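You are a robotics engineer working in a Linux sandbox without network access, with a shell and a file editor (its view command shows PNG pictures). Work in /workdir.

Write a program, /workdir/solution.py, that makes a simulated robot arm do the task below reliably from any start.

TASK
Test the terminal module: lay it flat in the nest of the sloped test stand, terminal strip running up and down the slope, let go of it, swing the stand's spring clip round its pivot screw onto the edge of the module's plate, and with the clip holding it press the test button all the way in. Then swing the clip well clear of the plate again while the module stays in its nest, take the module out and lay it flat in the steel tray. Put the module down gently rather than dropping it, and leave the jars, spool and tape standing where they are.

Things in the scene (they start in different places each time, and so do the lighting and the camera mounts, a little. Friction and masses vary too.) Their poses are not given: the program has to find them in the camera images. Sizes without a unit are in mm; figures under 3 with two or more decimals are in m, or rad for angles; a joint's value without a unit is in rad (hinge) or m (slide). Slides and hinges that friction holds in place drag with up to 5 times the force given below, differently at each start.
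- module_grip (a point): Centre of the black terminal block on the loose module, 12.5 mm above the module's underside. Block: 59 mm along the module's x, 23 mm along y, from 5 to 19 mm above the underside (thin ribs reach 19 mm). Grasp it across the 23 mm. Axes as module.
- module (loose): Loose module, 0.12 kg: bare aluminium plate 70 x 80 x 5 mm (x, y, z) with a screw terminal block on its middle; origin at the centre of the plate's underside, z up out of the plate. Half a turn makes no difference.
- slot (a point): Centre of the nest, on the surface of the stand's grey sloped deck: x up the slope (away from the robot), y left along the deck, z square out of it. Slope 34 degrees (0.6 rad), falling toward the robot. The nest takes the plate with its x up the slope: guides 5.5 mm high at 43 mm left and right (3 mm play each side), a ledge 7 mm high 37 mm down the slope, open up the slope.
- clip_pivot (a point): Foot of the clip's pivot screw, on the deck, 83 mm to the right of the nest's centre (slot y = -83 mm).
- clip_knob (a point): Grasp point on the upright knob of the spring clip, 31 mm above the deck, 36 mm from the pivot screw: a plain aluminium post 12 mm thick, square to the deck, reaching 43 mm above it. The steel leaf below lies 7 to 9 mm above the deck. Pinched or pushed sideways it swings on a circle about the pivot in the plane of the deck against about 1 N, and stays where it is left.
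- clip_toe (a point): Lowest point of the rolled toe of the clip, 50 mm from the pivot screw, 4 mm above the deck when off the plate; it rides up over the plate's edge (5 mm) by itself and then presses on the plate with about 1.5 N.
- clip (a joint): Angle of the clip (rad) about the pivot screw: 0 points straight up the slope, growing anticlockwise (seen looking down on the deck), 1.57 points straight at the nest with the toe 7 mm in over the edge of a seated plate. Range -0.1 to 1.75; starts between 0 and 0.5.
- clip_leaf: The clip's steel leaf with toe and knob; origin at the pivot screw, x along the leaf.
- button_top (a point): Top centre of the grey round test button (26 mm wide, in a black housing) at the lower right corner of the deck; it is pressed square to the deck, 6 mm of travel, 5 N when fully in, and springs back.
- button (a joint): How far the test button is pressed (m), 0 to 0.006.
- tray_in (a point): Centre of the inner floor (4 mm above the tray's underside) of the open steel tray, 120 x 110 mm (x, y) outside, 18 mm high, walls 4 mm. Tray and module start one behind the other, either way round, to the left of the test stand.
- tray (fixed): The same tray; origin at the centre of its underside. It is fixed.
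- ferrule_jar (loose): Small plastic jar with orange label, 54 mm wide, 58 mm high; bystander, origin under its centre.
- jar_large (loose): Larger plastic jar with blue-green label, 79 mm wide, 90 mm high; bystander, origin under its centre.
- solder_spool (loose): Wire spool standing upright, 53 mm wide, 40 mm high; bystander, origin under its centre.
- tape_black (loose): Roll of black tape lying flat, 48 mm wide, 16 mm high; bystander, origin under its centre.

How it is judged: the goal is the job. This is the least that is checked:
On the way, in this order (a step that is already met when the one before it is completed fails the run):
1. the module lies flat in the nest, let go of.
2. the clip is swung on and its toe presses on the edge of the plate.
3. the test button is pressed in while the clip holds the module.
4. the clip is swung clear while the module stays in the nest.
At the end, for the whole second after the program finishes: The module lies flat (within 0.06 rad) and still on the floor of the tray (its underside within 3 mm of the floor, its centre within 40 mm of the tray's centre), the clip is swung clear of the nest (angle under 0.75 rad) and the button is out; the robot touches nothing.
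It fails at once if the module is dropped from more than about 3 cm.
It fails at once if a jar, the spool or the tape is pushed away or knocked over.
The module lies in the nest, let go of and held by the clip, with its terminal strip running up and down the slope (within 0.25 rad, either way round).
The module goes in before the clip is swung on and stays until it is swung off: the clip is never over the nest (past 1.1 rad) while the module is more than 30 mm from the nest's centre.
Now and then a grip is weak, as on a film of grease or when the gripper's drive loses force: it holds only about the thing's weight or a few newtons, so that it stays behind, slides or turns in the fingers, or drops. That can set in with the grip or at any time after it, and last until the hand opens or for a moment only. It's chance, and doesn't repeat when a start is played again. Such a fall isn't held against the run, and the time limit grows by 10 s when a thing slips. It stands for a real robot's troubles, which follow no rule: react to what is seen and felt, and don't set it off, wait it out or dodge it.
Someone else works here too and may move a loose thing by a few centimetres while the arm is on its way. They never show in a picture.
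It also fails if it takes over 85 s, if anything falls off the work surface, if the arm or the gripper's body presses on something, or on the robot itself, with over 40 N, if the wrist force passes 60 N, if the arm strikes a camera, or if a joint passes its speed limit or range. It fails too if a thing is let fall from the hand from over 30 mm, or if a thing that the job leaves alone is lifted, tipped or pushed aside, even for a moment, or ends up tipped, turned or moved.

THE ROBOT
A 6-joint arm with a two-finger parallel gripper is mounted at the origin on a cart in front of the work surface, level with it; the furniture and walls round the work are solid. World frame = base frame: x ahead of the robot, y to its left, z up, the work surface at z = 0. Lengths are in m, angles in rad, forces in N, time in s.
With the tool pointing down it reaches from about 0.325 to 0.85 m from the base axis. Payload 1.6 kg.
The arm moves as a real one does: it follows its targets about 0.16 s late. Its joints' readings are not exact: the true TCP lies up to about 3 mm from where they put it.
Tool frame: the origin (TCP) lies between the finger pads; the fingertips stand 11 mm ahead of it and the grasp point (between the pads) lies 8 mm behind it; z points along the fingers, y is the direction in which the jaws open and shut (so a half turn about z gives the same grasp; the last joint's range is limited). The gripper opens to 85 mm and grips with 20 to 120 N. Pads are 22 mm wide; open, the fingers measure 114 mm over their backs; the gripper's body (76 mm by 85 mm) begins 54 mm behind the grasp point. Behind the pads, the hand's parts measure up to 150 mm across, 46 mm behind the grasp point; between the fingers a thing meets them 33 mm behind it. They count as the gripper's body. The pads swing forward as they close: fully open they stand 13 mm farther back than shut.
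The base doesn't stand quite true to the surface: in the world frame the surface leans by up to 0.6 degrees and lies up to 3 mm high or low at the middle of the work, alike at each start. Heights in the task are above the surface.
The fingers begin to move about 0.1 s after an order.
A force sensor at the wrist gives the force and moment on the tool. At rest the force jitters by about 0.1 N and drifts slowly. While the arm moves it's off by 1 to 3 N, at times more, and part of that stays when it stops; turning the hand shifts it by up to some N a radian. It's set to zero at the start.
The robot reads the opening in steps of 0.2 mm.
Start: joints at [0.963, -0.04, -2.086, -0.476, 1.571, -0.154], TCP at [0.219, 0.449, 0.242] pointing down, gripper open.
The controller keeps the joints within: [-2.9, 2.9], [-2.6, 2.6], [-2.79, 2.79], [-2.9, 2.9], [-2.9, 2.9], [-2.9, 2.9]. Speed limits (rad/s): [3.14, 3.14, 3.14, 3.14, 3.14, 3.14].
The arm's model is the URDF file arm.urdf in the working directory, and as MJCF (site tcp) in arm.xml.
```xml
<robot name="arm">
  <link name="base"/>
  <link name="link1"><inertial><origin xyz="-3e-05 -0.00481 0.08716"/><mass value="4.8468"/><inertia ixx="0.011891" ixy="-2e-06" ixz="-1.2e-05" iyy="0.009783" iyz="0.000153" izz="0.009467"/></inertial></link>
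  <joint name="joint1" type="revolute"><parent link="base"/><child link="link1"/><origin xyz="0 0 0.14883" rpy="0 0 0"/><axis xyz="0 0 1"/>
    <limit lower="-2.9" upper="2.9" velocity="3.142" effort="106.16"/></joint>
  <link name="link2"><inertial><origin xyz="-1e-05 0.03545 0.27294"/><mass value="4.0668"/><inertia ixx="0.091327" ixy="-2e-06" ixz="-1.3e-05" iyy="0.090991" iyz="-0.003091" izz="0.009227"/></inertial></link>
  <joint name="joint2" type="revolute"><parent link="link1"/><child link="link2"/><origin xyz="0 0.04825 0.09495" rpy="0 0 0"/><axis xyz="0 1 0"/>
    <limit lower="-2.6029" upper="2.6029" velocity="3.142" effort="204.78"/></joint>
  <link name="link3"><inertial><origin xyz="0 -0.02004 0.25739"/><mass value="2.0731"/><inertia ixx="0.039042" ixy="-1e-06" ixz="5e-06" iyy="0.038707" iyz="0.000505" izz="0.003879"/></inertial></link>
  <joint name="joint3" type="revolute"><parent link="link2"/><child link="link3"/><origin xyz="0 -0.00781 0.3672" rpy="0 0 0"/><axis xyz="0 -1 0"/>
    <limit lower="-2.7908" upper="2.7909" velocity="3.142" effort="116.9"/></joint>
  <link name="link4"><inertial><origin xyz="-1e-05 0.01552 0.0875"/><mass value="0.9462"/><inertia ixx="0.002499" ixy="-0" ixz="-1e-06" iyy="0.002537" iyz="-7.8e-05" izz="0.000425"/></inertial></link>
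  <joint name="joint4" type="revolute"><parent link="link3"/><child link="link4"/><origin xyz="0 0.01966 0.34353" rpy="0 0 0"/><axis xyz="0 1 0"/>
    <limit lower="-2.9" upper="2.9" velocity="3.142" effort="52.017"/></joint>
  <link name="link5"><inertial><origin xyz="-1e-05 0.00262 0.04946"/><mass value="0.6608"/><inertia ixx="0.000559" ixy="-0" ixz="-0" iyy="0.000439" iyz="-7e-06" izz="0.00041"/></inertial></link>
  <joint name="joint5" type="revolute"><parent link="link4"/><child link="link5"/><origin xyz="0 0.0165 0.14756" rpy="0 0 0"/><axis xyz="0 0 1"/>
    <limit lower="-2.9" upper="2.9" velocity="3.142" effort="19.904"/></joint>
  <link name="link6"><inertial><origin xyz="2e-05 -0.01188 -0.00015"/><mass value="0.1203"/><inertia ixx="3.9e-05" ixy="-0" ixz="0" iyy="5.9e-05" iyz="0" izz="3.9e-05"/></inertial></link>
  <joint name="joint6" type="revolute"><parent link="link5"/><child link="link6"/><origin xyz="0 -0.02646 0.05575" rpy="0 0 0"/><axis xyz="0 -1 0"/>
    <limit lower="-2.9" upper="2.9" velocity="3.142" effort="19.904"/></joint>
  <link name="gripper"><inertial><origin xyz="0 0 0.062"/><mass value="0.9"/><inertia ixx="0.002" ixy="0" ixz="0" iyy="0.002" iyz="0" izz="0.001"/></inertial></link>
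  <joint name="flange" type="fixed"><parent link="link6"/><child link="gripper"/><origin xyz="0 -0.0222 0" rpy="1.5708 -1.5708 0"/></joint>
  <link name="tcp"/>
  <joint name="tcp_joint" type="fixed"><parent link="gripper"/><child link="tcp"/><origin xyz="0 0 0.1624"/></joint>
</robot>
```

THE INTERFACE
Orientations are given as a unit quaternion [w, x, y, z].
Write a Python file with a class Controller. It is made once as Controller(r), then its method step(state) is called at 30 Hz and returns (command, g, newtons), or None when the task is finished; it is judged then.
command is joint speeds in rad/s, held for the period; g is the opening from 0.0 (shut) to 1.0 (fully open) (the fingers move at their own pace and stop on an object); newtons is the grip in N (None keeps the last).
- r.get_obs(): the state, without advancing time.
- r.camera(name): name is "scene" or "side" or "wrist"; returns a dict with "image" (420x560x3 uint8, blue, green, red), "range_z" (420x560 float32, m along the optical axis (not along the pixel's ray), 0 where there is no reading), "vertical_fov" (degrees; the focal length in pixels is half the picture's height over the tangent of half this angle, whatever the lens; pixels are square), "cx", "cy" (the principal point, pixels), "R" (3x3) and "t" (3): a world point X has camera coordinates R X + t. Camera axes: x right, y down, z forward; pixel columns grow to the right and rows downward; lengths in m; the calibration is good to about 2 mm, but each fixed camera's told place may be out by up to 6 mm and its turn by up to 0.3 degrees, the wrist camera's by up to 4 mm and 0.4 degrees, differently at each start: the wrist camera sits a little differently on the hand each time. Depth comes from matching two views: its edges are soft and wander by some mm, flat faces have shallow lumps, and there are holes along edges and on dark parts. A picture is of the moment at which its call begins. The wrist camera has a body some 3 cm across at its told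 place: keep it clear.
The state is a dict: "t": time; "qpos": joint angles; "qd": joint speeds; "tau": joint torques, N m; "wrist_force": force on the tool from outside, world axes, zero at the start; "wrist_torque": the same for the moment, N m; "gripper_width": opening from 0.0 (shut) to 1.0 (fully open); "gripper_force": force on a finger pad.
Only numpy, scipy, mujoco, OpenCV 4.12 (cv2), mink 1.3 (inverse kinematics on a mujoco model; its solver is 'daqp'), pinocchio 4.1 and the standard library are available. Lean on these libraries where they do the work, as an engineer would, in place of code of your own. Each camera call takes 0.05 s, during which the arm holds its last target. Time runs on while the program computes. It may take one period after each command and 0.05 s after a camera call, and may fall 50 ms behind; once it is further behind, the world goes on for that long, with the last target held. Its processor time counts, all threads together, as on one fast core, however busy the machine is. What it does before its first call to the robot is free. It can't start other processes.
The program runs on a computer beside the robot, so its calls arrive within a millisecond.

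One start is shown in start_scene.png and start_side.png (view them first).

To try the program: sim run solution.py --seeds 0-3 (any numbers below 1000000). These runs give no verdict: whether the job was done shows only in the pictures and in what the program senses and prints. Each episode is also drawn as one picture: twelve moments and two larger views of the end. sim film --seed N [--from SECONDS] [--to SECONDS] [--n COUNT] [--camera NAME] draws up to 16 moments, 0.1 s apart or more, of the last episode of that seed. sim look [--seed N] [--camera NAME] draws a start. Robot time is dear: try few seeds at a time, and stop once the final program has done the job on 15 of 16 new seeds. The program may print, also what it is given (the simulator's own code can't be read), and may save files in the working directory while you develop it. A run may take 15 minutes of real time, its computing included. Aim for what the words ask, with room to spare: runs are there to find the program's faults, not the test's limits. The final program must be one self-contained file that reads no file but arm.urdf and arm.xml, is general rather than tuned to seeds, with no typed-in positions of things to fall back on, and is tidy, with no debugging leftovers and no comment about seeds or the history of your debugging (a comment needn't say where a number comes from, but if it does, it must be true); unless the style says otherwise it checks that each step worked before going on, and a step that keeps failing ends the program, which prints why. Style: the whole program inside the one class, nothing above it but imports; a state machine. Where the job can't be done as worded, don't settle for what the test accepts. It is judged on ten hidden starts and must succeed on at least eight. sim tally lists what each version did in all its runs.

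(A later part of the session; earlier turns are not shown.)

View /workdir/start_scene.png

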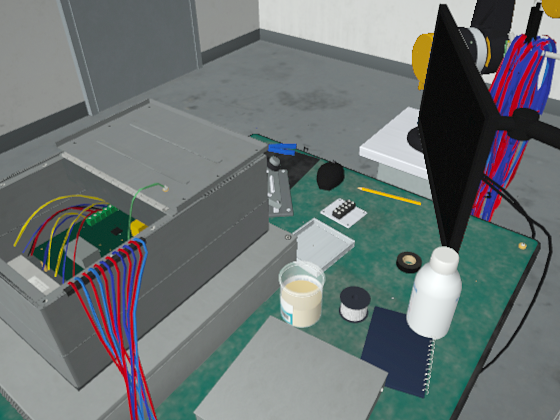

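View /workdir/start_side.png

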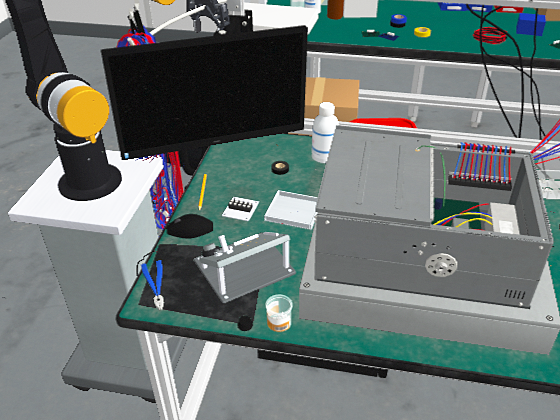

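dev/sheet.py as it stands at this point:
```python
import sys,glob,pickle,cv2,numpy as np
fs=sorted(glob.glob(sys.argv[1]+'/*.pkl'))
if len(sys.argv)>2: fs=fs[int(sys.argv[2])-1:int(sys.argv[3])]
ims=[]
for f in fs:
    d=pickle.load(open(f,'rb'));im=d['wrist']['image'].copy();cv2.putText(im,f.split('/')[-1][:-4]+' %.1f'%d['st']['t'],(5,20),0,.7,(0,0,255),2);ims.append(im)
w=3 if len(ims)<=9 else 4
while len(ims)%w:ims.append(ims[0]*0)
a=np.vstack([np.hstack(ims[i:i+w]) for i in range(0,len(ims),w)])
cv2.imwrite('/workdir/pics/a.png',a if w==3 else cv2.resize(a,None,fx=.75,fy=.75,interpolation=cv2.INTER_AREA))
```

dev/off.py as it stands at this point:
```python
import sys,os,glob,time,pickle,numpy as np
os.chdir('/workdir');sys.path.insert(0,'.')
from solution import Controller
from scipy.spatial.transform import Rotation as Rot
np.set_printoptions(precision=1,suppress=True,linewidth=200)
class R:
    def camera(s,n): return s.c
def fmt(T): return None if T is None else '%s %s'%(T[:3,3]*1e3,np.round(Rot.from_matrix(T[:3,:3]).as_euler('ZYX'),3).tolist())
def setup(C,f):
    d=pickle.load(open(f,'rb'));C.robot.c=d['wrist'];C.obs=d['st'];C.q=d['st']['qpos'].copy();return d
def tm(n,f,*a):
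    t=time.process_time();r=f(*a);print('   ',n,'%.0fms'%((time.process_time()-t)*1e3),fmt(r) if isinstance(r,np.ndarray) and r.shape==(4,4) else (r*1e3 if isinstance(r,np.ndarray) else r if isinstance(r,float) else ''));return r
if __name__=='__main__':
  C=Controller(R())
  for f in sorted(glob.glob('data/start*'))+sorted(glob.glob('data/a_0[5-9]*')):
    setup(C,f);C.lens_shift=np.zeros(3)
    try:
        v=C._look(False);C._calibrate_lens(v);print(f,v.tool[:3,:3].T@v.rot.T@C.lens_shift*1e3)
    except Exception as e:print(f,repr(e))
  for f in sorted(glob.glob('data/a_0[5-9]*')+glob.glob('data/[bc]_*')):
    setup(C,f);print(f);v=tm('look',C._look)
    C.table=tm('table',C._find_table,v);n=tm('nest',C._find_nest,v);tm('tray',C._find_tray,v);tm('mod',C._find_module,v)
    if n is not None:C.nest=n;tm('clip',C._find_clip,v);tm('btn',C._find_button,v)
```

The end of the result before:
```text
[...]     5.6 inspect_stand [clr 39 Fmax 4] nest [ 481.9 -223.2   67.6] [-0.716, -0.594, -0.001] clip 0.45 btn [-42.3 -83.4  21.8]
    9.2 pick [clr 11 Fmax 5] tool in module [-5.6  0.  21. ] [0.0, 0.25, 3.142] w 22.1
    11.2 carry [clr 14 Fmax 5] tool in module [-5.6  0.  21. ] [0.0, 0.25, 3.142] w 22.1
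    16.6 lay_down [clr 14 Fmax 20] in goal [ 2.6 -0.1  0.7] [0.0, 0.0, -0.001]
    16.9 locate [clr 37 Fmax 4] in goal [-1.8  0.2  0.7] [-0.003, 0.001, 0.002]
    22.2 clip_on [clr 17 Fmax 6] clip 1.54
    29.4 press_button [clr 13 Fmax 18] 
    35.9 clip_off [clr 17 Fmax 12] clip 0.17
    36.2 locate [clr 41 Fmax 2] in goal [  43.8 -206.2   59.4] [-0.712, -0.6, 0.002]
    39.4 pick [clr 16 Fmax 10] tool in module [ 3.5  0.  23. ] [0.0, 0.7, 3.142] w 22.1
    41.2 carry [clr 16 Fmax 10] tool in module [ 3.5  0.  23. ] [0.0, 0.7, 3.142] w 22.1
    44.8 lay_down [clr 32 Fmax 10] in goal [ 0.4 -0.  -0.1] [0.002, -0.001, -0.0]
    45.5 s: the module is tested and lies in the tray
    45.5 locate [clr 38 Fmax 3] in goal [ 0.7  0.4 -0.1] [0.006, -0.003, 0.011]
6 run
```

```bash
cd /workdir && tail -75 data/r6zs3t07h/log.txt | cut -c1-140; python dev/sheet.py data/r6zs3t07h 12 17; echo; tail -45 data/rzt3h03de/log.txt >/dev/null; grep -A40 -m1 "^39.4" data/rzt3h03de/log.txt | cut -c1-140
```

```bash
cd /workdir && cat > dev/t31.py <<'E'
from off import *
C=Controller(R());dd='data/ryulmonft'
d=setup(C,dd+'/03_inspect_stand.pkl');C.lens_shift=d['lens'];C.table=d['table'];C.tray=d['tray'];C.module=d['module']
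v=C._look();C.nest=C._find_nest(v);C.clip_angle=C._find_clip(v);C.clutter=pickle.load(open(dd+'/clutter.pk','rb'))
def parts(q):
    import mujoco
    tool=C._fk(q);mon=C.model.geom('monitor').id
    g=[mujoco.mj_geomDistance(C.model,C.data,i,mon,.1,None) for i in range(C.model.ngeom) if i!=mon]
    lim=C.SHOULDER_LIMIT(np.clip(q[0],*C.SHOULDER_LIMIT.x[[0,-1]]))
    return np.array(g)*1e3,(lim-q[1])*170,(C._clutter_gaps(C._apply(tool,C.HAND_BALLS[:,:3]))-C.HAND_BALLS[:,3])*1e3
print(fmt(C._fk(C.q)),np.round(C.q,3).tolist(),parts(C.q))
a,g=C._choose_grasp();print(fmt(a))
h=C._shift(C.module@a,.04*C.module[:3,2]);print(fmt(h),parts(C._ik(h,C.q)))
E
cd dev && OMP_NUM_THREADS=1 python t31.py; cd ..; awk 'NR%5==0' data/ryulmonft/log.txt | tail -16 | cut -c1-130
```

View /workdir/pics/a.png

```text
40.81 pick [ 474.9 -188.4  120.4] [ 477.5 -190.8  116.2] F [ 0.9 -0.4 -0.4] w 42.1 g 0.0 tau [  0.9 -14.7  16.7]
40.84 pick [ 475.2 -188.5  119.8] [ 478.2 -191.4  114.9] F [ 1.1 -0.5 -0.2] w 42.1 g 0.0 tau [  0.5 -14.7  16.6]
40.88 pick [ 475.7 -188.8  119.1] [ 478.8 -192.   113.6] F [ 1.6 -0.5 -0.1] w 42.1 g 0.0 tau [ -0.1 -14.7  16.5]
40.91 pick [ 476.3 -189.1  118.2] [ 479.4 -192.7  112.2] F [ 1.6 -0.7  0.1] w 42.1 g 0.0 tau [ -0.8 -14.9  16.5]
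40.94 pick [ 476.9 -189.5  117.2] [ 480.1 -193.3  110.9] F [ 1.1 -0.6  0.4] w 42.1 g 0.0 tau [ -1.6 -15.1  16.4]
40.98 pick [ 477.5 -189.8  116.1] [ 480.7 -193.9  109.5] F [ 1.4 -0.1 -0.3] w 42.1 g 0.0 tau [ -2.  -15.4  16.5]
41.01 pick [ 478.1 -190.3  114.9] [ 481.3 -194.5  108.1] F [ 1.1 -0.2 -0.2] w 42.1 g 0.0 tau [ -1.9 -15.5  16.4]
41.04 pick [ 478.8 -190.8  113.6] [ 481.9 -195.1  106.8] F [ 1.5 -0.4  0.1] w 42.1 g 0.0 tau [ -1.9 -15.7  16.4]
41.08 pick [ 479.4 -191.4  112.3] [ 482.6 -195.8  105.4] F [ 1.2 -0.2 -0. ] w 42.1 g 0.0 tau [ -1.9 -15.8  16.4]
41.11 pick [ 480.  -192.1  111. ] [ 483.2 -196.4  104.1] F [ 1.9 -0.7  0.6] w 42.1 g 0.0 tau [ -1.8 -15.9  16.3]
41.14 pick [ 480.6 -192.8  109.7] [ 483.8 -197.   102.8] F [ 1.8 -1.1  0.6] w 42.1 g 0.0 tau [ -1.8 -16.1  16.3]
41.17 pick [ 481.2 -193.4  108.4] [ 484.5 -197.6  101.4] F [ 0.8 -0.9  0.2] w 42.1 g 0.0 tau [ -1.8 -16.2  16.3]
41.21 pick [ 481.9 -194.1  107. ] [ 485.2 -198.2  100.1] F [ 0.8 -1.3  0.4] w 42.1 g 0.0 tau [ -1.8 -16.2  16.2]
41.24 pick [ 482.5 -194.8  105.7] [ 485.8 -198.9   98.8] F [ 0.7 -0.9  0. ] w 42.1 g 0.0 tau [ -1.8 -16.4  16.2]
41.27 pick [ 483.1 -195.5  104.4] [ 486.4 -199.5   97.4] F [ 1.  -0.1  0.3] w 42.1 g 0.0 tau [ -1.8 -16.4  16.2]
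41.31 pick [ 483.7 -196.2  103. ] [ 487.1 -200.1   96.1] F [ 0.8 -0.4 -0.3] w 42.1 g 0.0 tau [ -1.8 -16.5  16.1]
41.34 pick [ 484.4 -196.8  101.7] [ 487.7 -200.7   94.7] F [ 0.8 -0.5 -0.7] w 42.1 g 0.0 tau [ -1.8 -16.6  16.1]
41.38 pick [ 485.  -197.5  100.4] [ 488.3 -201.4   93.4] F [ 0.5 -0.3 -0.7] w 42.1 g 0.0 tau [ -1.8 -16.7  16. ]
41.41 pick [ 485.6 -198.2   99.1] [ 489. -202.   92.] F [ 0.8 -0.5 -0.7] w 42.1 g 0.0 tau [ -1.7 -16.7  16. ]
41.44 pick [ 486.3 -198.8   97.7] [ 489.5 -202.5   90.8] F [ 0.8 -0.  -1. ] w 42.1 g 0.0 tau [ -1.8 -16.8  15.9]
41.48 pick [ 486.9 -199.5   96.4] [ 490.  -203.    89.7] F [ 0.4 -0.6 -0.3] w 42.1 g 0.0 tau [ -1.8 -17.   15.9]
41.51 pick [ 487.5 -200.1   95.1] [ 490.4 -203.4   88.9] F [ 0.1 -0.6  0. ] w 42.1 g 0.0 tau [ -1.7 -17.1  15.9]
41.54 pick [ 488.1 -200.7   93.7] [ 490.6 -203.6   88.4] F [ 1.  -0.3 -0.5] w 42.1 g 0.0 tau [ -1.7 -17.4  15.8]
41.58 pick [ 488.7 -201.3   92.5] [ 490.7 -203.7   88. ] F [ 1.2 -0.6 -0.1] w 42.1 g 0.0 tau [ -1.7 -17.7  15.8]
41.61 pick [ 489.2 -201.8   91.3] [ 490.8 -203.8   87.9] F [ 1.4 -0.5  0.3] w 42.1 g 0.0 tau [ -1.7 -17.9  15.8]
41.64 pick [ 489.6 -202.2   90.3] [ 490.8 -203.8   87.9] F [ 1.2 -0.2 -0.4] w 42.1 g 0.0 tau [ -1.6 -18.2  15.8]
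41.67 pick [ 489.9 -202.6   89.5] [ 490.8 -203.8   87.9] F [ 1.6 -0.3 -0.5] w 42.1 g 0.0 tau [ -1.6 -18.3  15.8]
41.71 pick [ 490.2 -202.9   88.9] [ 490.8 -203.8   87.9] F [ 1.8 -0.7 -0.3] w 42.1 g 0.0 tau [ -1.6 -18.3  15.7]
41.74 pick [ 490.4 -203.1   88.5] [ 490.8 -203.8   87.9] F [ 1.4 -0.9 -0.7] w 42.1 g 0.0 tau [ -1.6 -18.1  15.7]
41.77 pick [ 490.6 -203.2   88.2] [ 490.8 -203.8   87.9] F [ 1.1 -0.2 -0.3] w 42.1 g 0.0 tau [ -1.7 -17.9  15.7]
41.81 pick [ 490.7 -203.3   88. ] [ 490.8 -203.8   87.9] F [ 1.1 -0.3  0. ] w 42.1 g 0.0 tau [ -1.7 -17.9  15.6]
41.84 pick [ 490.8 -203.4   87.9] [ 490.8 -203.8   87.9] F [ 1.1 -0.5 -0.2] w 42.1 g 0.0 tau [ -1.7 -17.7  15.6]
41.88 pick [ 490.8 -203.4   87.9] [ 490.8 -203.6   87.9] F [ 1.4 -0.3 -0.4] w 42.1 g 0.0 tau [ -1.8 -17.7  15.7]
41.96 pick [ 490.9 -203.5   87.8] [ 490.8 -203.6   87.9] F [ 1.2 -0.3  0.1] w 42.1 g 0.0 tau [ -1.8 -17.6  15.6]
41.99 pick [ 490.9 -203.5   87.8] [ 490.8 -203.6   87.9] F [ 1.3 -0.2  0. ] w 42.1 g 0.0 tau [ -1.7 -17.6  15.6]
42.02 pick [ 490.9 -203.5   87.8] [ 490.8 -203.6   87.9] F [ 1.4 -0.4  0.1] w 42.1 g 0.0 tau [ -1.8 -17.6  15.6]
42.06 pick [ 490.9 -203.5   87.8] [ 490.8 -203.6   87.9] F [ 1.4 -0.3 -0.1] w 38.4 g 0.0 tau [ -1.7 -17.5  15.6]
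42.09 pick [ 490.9 -203.5   87.7] [ 490.8 -203.6   87.9] F [ 1.3 -0.4 -0. ] w 33.6 g 0.0 tau [ -1.7 -17.6  15.6]
42.12 pick [ 490.9 -203.5   87.7] [ 490.8 -203.6   87.9] F [ 1.4 -0.5  0. ] w 28.8 g 0.0 tau [ -1.8 -17.6  15.6]
42.16 pick [ 490.9 -203.5   87.7] [ 490.8 -203.6   87.9] F [ 1.3 -0.3 -0.1] w 23.8 g 0.0 tau [ -1.8 -17.6  15.6]
42.19 pick [ 490.8 -203.8   87.8] [ 490.8 -203.6   87.9] F [-6.9  4.3 13.5] w 22.1 g 24.7 tau [ -1.8 -17.4  15.5]
42.23 pick [ 490.8 -203.8   87.8] [ 490.8 -203.6   87.9] F [-7.4  2.  11.4] w 22.1 g 24.4 tau [ -1.7 -17.4  15.6]
42.26 pick [ 490.8 -203.8   87.8] [ 490.8 -203.6   87.9] F [-6.7  3.4 11.4] w 22.1 g 24.5 tau [ -1.8 -17.4  15.6]
42.29 carry [ 490.8 -203.8   87.8] [ 490.8 -203.6   87.9] F [-7.   2.4 11.3] w 22.1 g 24.4 tau [ -1.7 -17.4  15.6]
42.33 carry [ 490.8 -203.8   87.8] [ 490.8 -203.6   87.9] F [-7.1  2.9 11.3] w 22.1 g 24.4 tau [ -1.8 -17.4  15.6]
42.36 carry [ 490.8 -203.8   87.8] [ 490.8 -203.6   88. ] F [-6.9  2.9 11.3] w 22.1 g 24.4 tau [ -1.7 -17.4  15.6]
42.39 carry [ 490.8 -203.8   87.8] [ 490.7 -203.5   88.2] F [-7.1  2.8 11.3] w 22.1 g 24.4 tau [ -1.8 -17.5  15.6]
42.42 carry [ 490.8 -203.8   87.8] [ 490.6 -203.4   88.6] F [-7.1  2.8 11.2] w 22.1 g 24.4 tau [ -1.7 -17.8  15.5]
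42.46 carry [ 490.8 -203.8   87.8] [ 490.3 -203.1   89.2] F [-6.9  3.  11.2] w 22.1 g 24.4 tau [ -1.7 -18.8  15.4]
42.49 carry [ 490.8 -203.8   87.8] [ 489.9 -202.8   90.1] F [-7.   2.7 11.1] w 22.1 g 24.4 tau [ -1.6 -20.9  15.1]
42.52 carry [ 490.8 -203.8   87.8] [ 489.4 -202.3   91.4] F [-6.4  2.6 10.3] w 22.1 g 24.4 tau [ -1.5 -23.6  14.6]
42.56 carry [ 490.8 -203.8   87.9] [ 488.8 -201.7   92.9] F [-2.5  1.1  2.4] w 22.1 g 23.5 tau [ -1.2 -27.3  13.9]
42.59 carry [ 490.7 -203.8   88.1] [ 488.1 -201.    94.7] F [ 1.7 -0.3 -1.6] w 22.1 g 23.2 tau [ -0.8 -30.3  12.6]
42.62 carry [ 490.5 -203.9   88.7] [ 487.3 -200.2   96.6] F [ 1.6 -0.2 -1.8] w 22.1 g 23.2 tau [ -0.1 -30.3  10.9]
42.66 carry [ 490.2 -203.9   89.8] [ 486.4 -199.4   98.7] F [ 2.1 -0.5 -0.8] w 22.1 g 23.2 tau [  0.8 -29.7  10.4]
42.69 carry [ 489.7 -203.8   91. ] [ 485.6 -198.5  100.8] F [ 1.8 -0.2 -0.9] w 22.1 g 23.2 tau [  1.9 -29.4  10.5]
42.73 carry [ 488.9 -203.6   92.5] [ 484.7 -197.6  102.9] F [ 1.9 -1.2 -0.9] w 22.1 g 23.2 tau [  1.8 -29.2  10.7]
42.76 carry [ 488.2 -203.    94.1] [ 486.5 -200.3   98.5] F [ 2.  -0.6 -1.9] w 22.1 g 23.2 tau [  2.1 -29.   10.8]
42.79 carry [ 487.4 -202.2   95.9] [ 488.2 -203.    94.1] F [ 1.5 -0.6 -1.6] w 22.1 g 22.6 tau [  1.7 -27.9  10.9]
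42.83 carry [ 487.  -201.4   97.7] [ 488.2 -203.    94.1] F [ 1.5 -0.8 -0.7] w 22.5 g 9.4 tau [  1.5 -22.2  10.9]
42.86 carry [ 487.4 -200.7   98.6] [ 488.2 -203.    94.1] F [ 1.7 -1.5  0.8] w 22.5 g 8.4 tau [  0.2 -19.9  11.6]
42.89 carry [ 487.7 -199.7   98. ] [ 488.2 -202.9   94. ] F [ 0.5  0.7 -2.3] w 21.9 g 24.5 tau [ -1.8 -15.6  13.8]
42.92 carry [ 487.5 -199.9   97.1] [ 488.4 -202.8   93.7] F [ 0.9 -0.7 -1.6] w 21.9 g 24.6 tau [ -1.7 -16.8  15.4]
42.96 carry [ 487.3 -200.2   96. ] [ 488.6 -202.6   93.2] F [ 1.4 -1.  -1.9] w 21.9 g 24.5 tau [ -1.6 -18.1  16.6]
42.99 carry [ 487.3 -200.4   95.1] [ 489.  -202.6   92.4] F [ 0.8 -1.8 -1.7] w 21.9 g 24.5 tau [ -1.6 -18.2  16.8]
43.02 carry [ 487.4 -200.7   94.5] [ 489.4 -202.6   91.5] F [ 1.3 -1.1 -1.4] w 21.9 g 24.5 tau [ -1.7 -17.9  16.6]
43.06 carry [ 487.8 -200.9   94. ] [ 489.8 -202.8   90.5] F [ 1.4 -1.  -1.3] w 21.9 g 24.5 tau [ -1.6 -17.5  16.4]
43.09 carry [ 488.1 -201.1   93.5] [ 490.1 -203.    89.6] F [ 0.8 -0.6 -1. ] w 21.9 g 24.6 tau [ -1.4 -17.2  16.2]
43.12 carry [ 488.4 -201.5   92.9] [ 490.4 -203.2   88.9] F [ 0.7 -1.  -0.5] w 21.9 g 24.7 tau [ -1.1 -17.   16.2]
43.16 carry [ 488.8 -202.    92.4] [ 490.6 -203.4   88.5] F [ 0.4 -0.2  1.3] w 21.9 g 24.9 tau [ -1.  -16.5  15.7]
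43.19 carry [ 489.2 -202.3   91.9] [ 490.7 -203.5   88.2] F [-16.2   8.7  23.6] w 21.9 g 27.0 tau [ -1.  -10.6  16.2]
43.23 carry [ 489.5 -202.4   91.7] [ 490.8 -203.6   88. ] F [-26.2   9.9  34.9] w 21.9 g 28.4 tau [-1.1 -4.  17.1]
43.26 carry [ 489.8 -202.7   91.5] [ 490.8 -203.6   87.9] F [-27.2  11.6  38.2] w 21.9 g 29.4 tau [-1.2 -4.8 16. ]
43.29 carry [ 490.1 -202.9   91.3] [ 490.8 -203.6   87.9] F [-26.9  11.5  37.1] w 21.9 g 30.1 tau [-1.3 -2.8 16.5]
43.33 carry [ 490.3 -203.    91.2] [ 490.8 -203.6   87.9] F [-38.1  16.9  50. ] w 21.9 g 31.9 tau [-1.3  0.  17. ]

39.40 carry [ 472.8 -215.1   88. ] [ 472.7 -215.2   88.2] F [-5.8  3.9  6.5] w 22.1 g 24.2 tau [ -1.8 -16.7  15.2]
39.43 carry [ 472.8 -215.1   88. ] [ 472.7 -215.1   88.3] F [-5.8  3.7  6.6] w 22.1 g 24.2 tau [ -1.8 -16.7  15.2]
39.47 carry [ 472.8 -215.1   88. ] [ 472.6 -215.1   88.5] F [-5.8  3.9  6.5] w 22.1 g 24.2 tau [ -1.8 -16.7  15.2]
39.50 carry [ 472.8 -215.1   88. ] [ 472.5 -214.9   88.8] F [-5.8  3.7  6.4] w 22.1 g 24.2 tau [ -1.8 -17.1  15.1]
39.53 carry [ 472.8 -215.1   88. ] [ 472.2 -214.7   89.5] F [-5.9  3.8  6.5] w 22.1 g 24.2 tau [ -1.7 -18.1  15. ]
39.57 carry [ 472.8 -215.1   88. ] [ 471.8 -214.3   90.4] F [-5.8  3.9  6.6] w 22.1 g 24.2 tau [ -1.7 -20.3  14.8]
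39.60 carry [ 472.8 -215.1   88. ] [ 471.3 -213.9   91.7] F [-5.9  3.8  6.5] w 22.1 g 24.2 tau [ -1.6 -24.2  14.2]
39.63 carry [ 472.8 -215.1   88.1] [ 470.6 -213.3   93.2] F [-2.5  2.  -0.3] w 22.1 g 23.6 tau [ -1.4 -27.3  13.4]
39.67 carry [ 472.6 -215.    88.3] [ 469.9 -212.6   95. ] F [-1.4  1.5 -2.2] w 22.1 g 23.5 tau [ -1.2 -29.4  12. ]
39.70 carry [ 472.5 -214.9   89. ] [ 469.  -211.9   96.9] F [-1.3  1.4 -1.7] w 22.1 g 23.5 tau [ -0.8 -29.5  10.6]
39.73 carry [ 472.2 -214.8   90. ] [ 468.1 -211.1   99. ] F [-1.9  1.  -1.4] w 22.1 g 23.5 tau [ -0.4 -28.8  10.4]
39.77 carry [ 471.7 -214.5   91.3] [ 467.2 -210.3  101.2] F [-2.   1.4 -2.2] w 22.1 g 23.5 tau [  0.1 -28.6  10.5]
39.80 carry [ 470.9 -214.1   92.7] [ 466.2 -209.4  103.3] F [-1.6  2.  -2.1] w 22.1 g 23.5 tau [  0.7 -28.4  10.7]
39.83 carry [ 470.1 -213.5   94.3] [ 465.3 -208.4  105.3] F [-1.8  2.  -2. ] w 22.1 g 23.5 tau [  1.4 -28.1  10.8]
39.87 carry [ 469.2 -212.9   96.2] [ 464.4 -207.1  107.1] F [-2.5  2.1 -1.9] w 22.1 g 23.5 tau [  1.8 -27.7  10.8]
39.90 carry [ 468.3 -212.3   98.1] [ 463.5 -205.4  108.6] F [-2.5  1.3 -2.5] w 22.1 g 23.5 tau [  1.8 -27.3  10.8]
39.93 carry [ 467.4 -211.5  100.2] [ 462.7 -203.   109.5] F [-1.7  1.7 -1.7] w 22.1 g 23.5 tau [  1.8 -26.8  10.9]
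39.97 carry [ 466.4 -210.7  102.1] [ 462.  -199.9  110. ] F [-2.1  1.3 -0.9] w 22.1 g 23.5 tau [  1.8 -26.3  11. ]
40.00 carry [ 465.5 -209.7  104. ] [ 461.3 -196.   109.8] F [-2.   0.9 -1. ] w 22.1 g 23.5 tau [  1.9 -25.8  11. ]
40.03 carry [ 464.5 -208.3  105.6] [ 460.6 -191.3  109.2] F [-1.5  0.6 -1.4] w 22.1 g 23.5 tau [  3.9 -25.6  10.9]
40.07 carry [ 463.8 -206.2  106.9] [ 460.  -186.   108.1] F [-1.1  0.9 -0.7] w 22.1 g 23.5 tau [  2.5 -24.7  12.2]
40.10 carry [ 462.7 -203.4  107.6] [ 459.3 -180.1  106.6] F [-1.8 -0.   0.1] w 22.1 g 23.5 tau [  2.9 -23.9  15.9]
40.13 carry [ 461.4 -199.9  107.4] [ 458.6 -174.   105. ] F [-1.8 -1.1 -1.1] w 22.1 g 23.5 tau [  2.8 -24.7  17.4]
40.17 carry [ 460.4 -195.9  107.1] [ 458.  -167.7  103.3] F [-2.1 -1.1 -1.4] w 22.1 g 23.5 tau [  2.8 -24.8  17.4]
40.20 carry [ 459.6 -191.5  106.6] [ 457.3 -161.3  101.5] F [-3.4  1.3 -0.2] w 22.1 g 23.5 tau [  2.8 -24.5  17.1]
40.23 carry [ 459.  -186.7  105.8] [ 456.6 -154.9   99.7] F [-2.7  0.9 -1.4] w 22.1 g 23.5 tau [  2.6 -24.5  16.9]
40.27 carry [ 458.4 -181.4  104.7] [ 455.9 -148.5   98. ] F [-2.9  2.  -3.6] w 22.1 g 23.5 tau [  2.4 -24.4  16.9]
40.30 carry [ 457.7 -175.7  103.6] [ 455.2 -142.2   96.2] F [-3.2  2.  -3.6] w 22.1 g 23.5 tau [  2.4 -18.2  17.6]
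40.33 carry [ 457.2 -169.9  102.6] [ 454.5 -135.8   94.5] F [-2.   1.  -2.6] w 22.1 g 23.5 tau [  2.  -14.8  17.1]
40.37 carry [ 456.8 -164.   101.5] [ 453.8 -129.4   92.7] F [-2.9  0.6 -1.7] w 22.1 g 23.5 tau [  2.  -14.9  16.7]
40.40 carry [ 456.3 -157.8  100.1] [ 453.1 -123.1   90.9] F [-1.1 -0.7 -1. ] w 22.1 g 23.5 tau [  1.9 -15.2  16.9]
40.43 carry [ 455.7 -151.5   98.6] [ 452.4 -116.7   89.2] F [-0.3  1.  -1.1] w 22.1 g 23.5 tau [  1.9 -15.5  17. ]
40.47 carry [ 455.1 -145.    96.9] [ 451.7 -110.3   87.4] F [-1.9  1.1 -2.9] w 22.1 g 23.5 tau [  1.9 -15.7  17.1]
40.50 carry [ 454.6 -138.3   95.2] [ 451.  -104.    85.7] F [-2.3  2.5 -1.6] w 22.1 g 23.5 tau [  1.8 -16.   17.1]
40.53 carry [ 453.9 -132.    93.5] [450.3 -97.6  83.9] F [-2.8  2.7 -0.2] w 22.1 g 23.5 tau [  1.7 -16.1  17.1]
40.57 carry [ 453.2 -125.6   91.7] [449.6 -91.2  82.2] F [-3.5  3.  -1.6] w 22.1 g 23.5 tau [  1.8 -16.2  17.1]
40.60 carry [ 452.5 -119.3   90. ] [449.  -84.9  80.4] F [-3.4  2.3 -3.4] w 22.1 g 23.5 tau [  1.8 -16.3  17.1]
40.63 carry [ 451.9 -112.9   88.3] [448.3 -78.5  78.7] F [-3.6  1.3 -3.8] w 22.1 g 23.5 tau [  1.8 -16.5  17.1]
40.67 carry [ 451.2 -106.6   86.5] [447.6 -72.1  76.9] F [-0.7  0.4 -1.2] w 22.1 g 23.5 tau [  1.8 -16.7  17.1]
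40.70 carry [ 450.5 -100.2   84.8] [446.9 -65.8  75.2] F [-1.9 -0.4  1.2] w 22.1 g 23.5 tau [  1.9 -16.9  17.1]
40.73 carry [449.8 -93.9  83.1] [446.2 -59.4  73.4] F [-1.4  1.7  0.8] w 22.1 g 23.5 tau [  1.8 -17.   17. ]
```

```text
[ 509.9 -290.9  185.1] [-0.723, -0.095, -3.14] [-0.647, 0.269, -2.004, -0.796, 1.565, 0.075] (array([100., 100., 100.]), np.float64(23.07447077116325), array([78., 60., 57., 57., 80., 80., 85., 85., 87., 87., 89., 89.]))
[-13.9   0.   21.3] [0.0, 0.025, 3.142]
[549.2 -24.1  64.2] [-0.22, 0.036, 3.138] (array([52.2, 80.3, 55.4]), np.float64(43.31476613419119), array([14.5, 60. , 57. , 57. , 61.2, 80. , 46.7, 85. , 51.2, 79.7, 60.4, 72.5]))
2.97 leave_start [483.1 -78.9 379.1] [510.  -85.6 344.1] F [ 0.1 -2.3 -1.3] w 84.9 g 0.0 tau [-1.7 -7.2 14.9]
3.13 leave_start [507.2 -86.3 350.3] [522.6 -89.3 324.3] F [-0.4 -1.1 -0.1] w 84.9 g 0.0 tau [ -1.6 -10.   15.3]
3.30 leave_start [520.2 -90.2 330. ] [525. -90. 320.] F [-0.6 -2.7 -0.4] w 84.9 g 0.0 tau [ -1.6 -11.9  15.5]
3.47 survey [524.4 -91.2 323.9] [525. -90. 320.] F [-0.7 -1.5  0.4] w 84.9 g 0.0 tau [ -1.7 -10.5  14.5]
3.63 survey [525.5 -91.2 322.8] [525. -90. 320.] F [-0.2 -1.9  0.2] w 84.9 g 0.0 tau [ -1.7 -10.1  14.2]
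4.32 inspect_stand [525.8 -91.3 321.9] [525.4 -90.5 321.2] F [ 0.2 -1.8  0.3] w 84.9 g 0.0 tau [-1.7 -9.9 14.1]
4.48 inspect_stand [525.7 -91.8 321.8] [ 524.9 -100.4  321.2] F [-0.1 -1.8  0.7] w 84.9 g 0.0 tau [-2.4 -9.6 16.4]
4.65 inspect_stand [ 524.9 -101.9  320.7] [ 522.4 -139.5  321.2] F [ 0.4 -1.7  0.1] w 84.9 g 0.0 tau [-3.8 -9.2 21.2]
4.82 inspect_stand [ 523.2 -137.4  321.2] [ 518.6 -188.6  321.2] F [-0.7 -1.5  0.2] w 84.9 g 0.0 tau [-2.7 -9.9 20.8]
4.98 inspect_stand [ 519.9 -184.6  321.3] [ 514.8 -237.8  321.2] F [ 0.7  0.4 -0.4] w 84.9 g 0.0 tau [ -2.  -11.2  20.8]
5.15 inspect_stand [ 516.  -233.5  321.1] [ 511.6 -277.6  311.4] F [ 0.3 -3.1 -2.4] w 84.9 g 0.0 tau [ -1.5 -12.5  19.9]
5.32 inspect_stand [ 511.7 -274.2  310.6] [ 511.1 -288.6  272.2] F [-1.3 -4.3  1.4] w 84.9 g 0.0 tau [ -0.1 -13.2  17.4]
5.48 inspect_stand [ 511.4 -289.7  276.5] [ 511.  -288.7  223.3] F [ 1.3 -3.5  1.9] w 84.9 g 0.0 tau [ -1.1 -14.5  12.9]
5.65 inspect_stand [ 511.1 -291.9  229.6] [ 510.4 -288.2  189.5] F [ 0.1 -0.7 -0.4] w 84.9 g 0.0 tau [ -1.6 -17.4  13.9]
5.82 inspect_stand [ 510.  -291.3  195.6] [ 510.2 -288.1  183.6] F [ 0.2 -2.1 -0.8] w 84.9 g 0.0 tau [ -1.6 -20.1  14.1]
5.98 inspect_stand [ 509.8 -291.2  186.2] [ 510.2 -288.1  183.6] F [-1.  -2.1 -0.1] w 84.9 g 0.0 tau [  1.1 -18.   12.5]
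```

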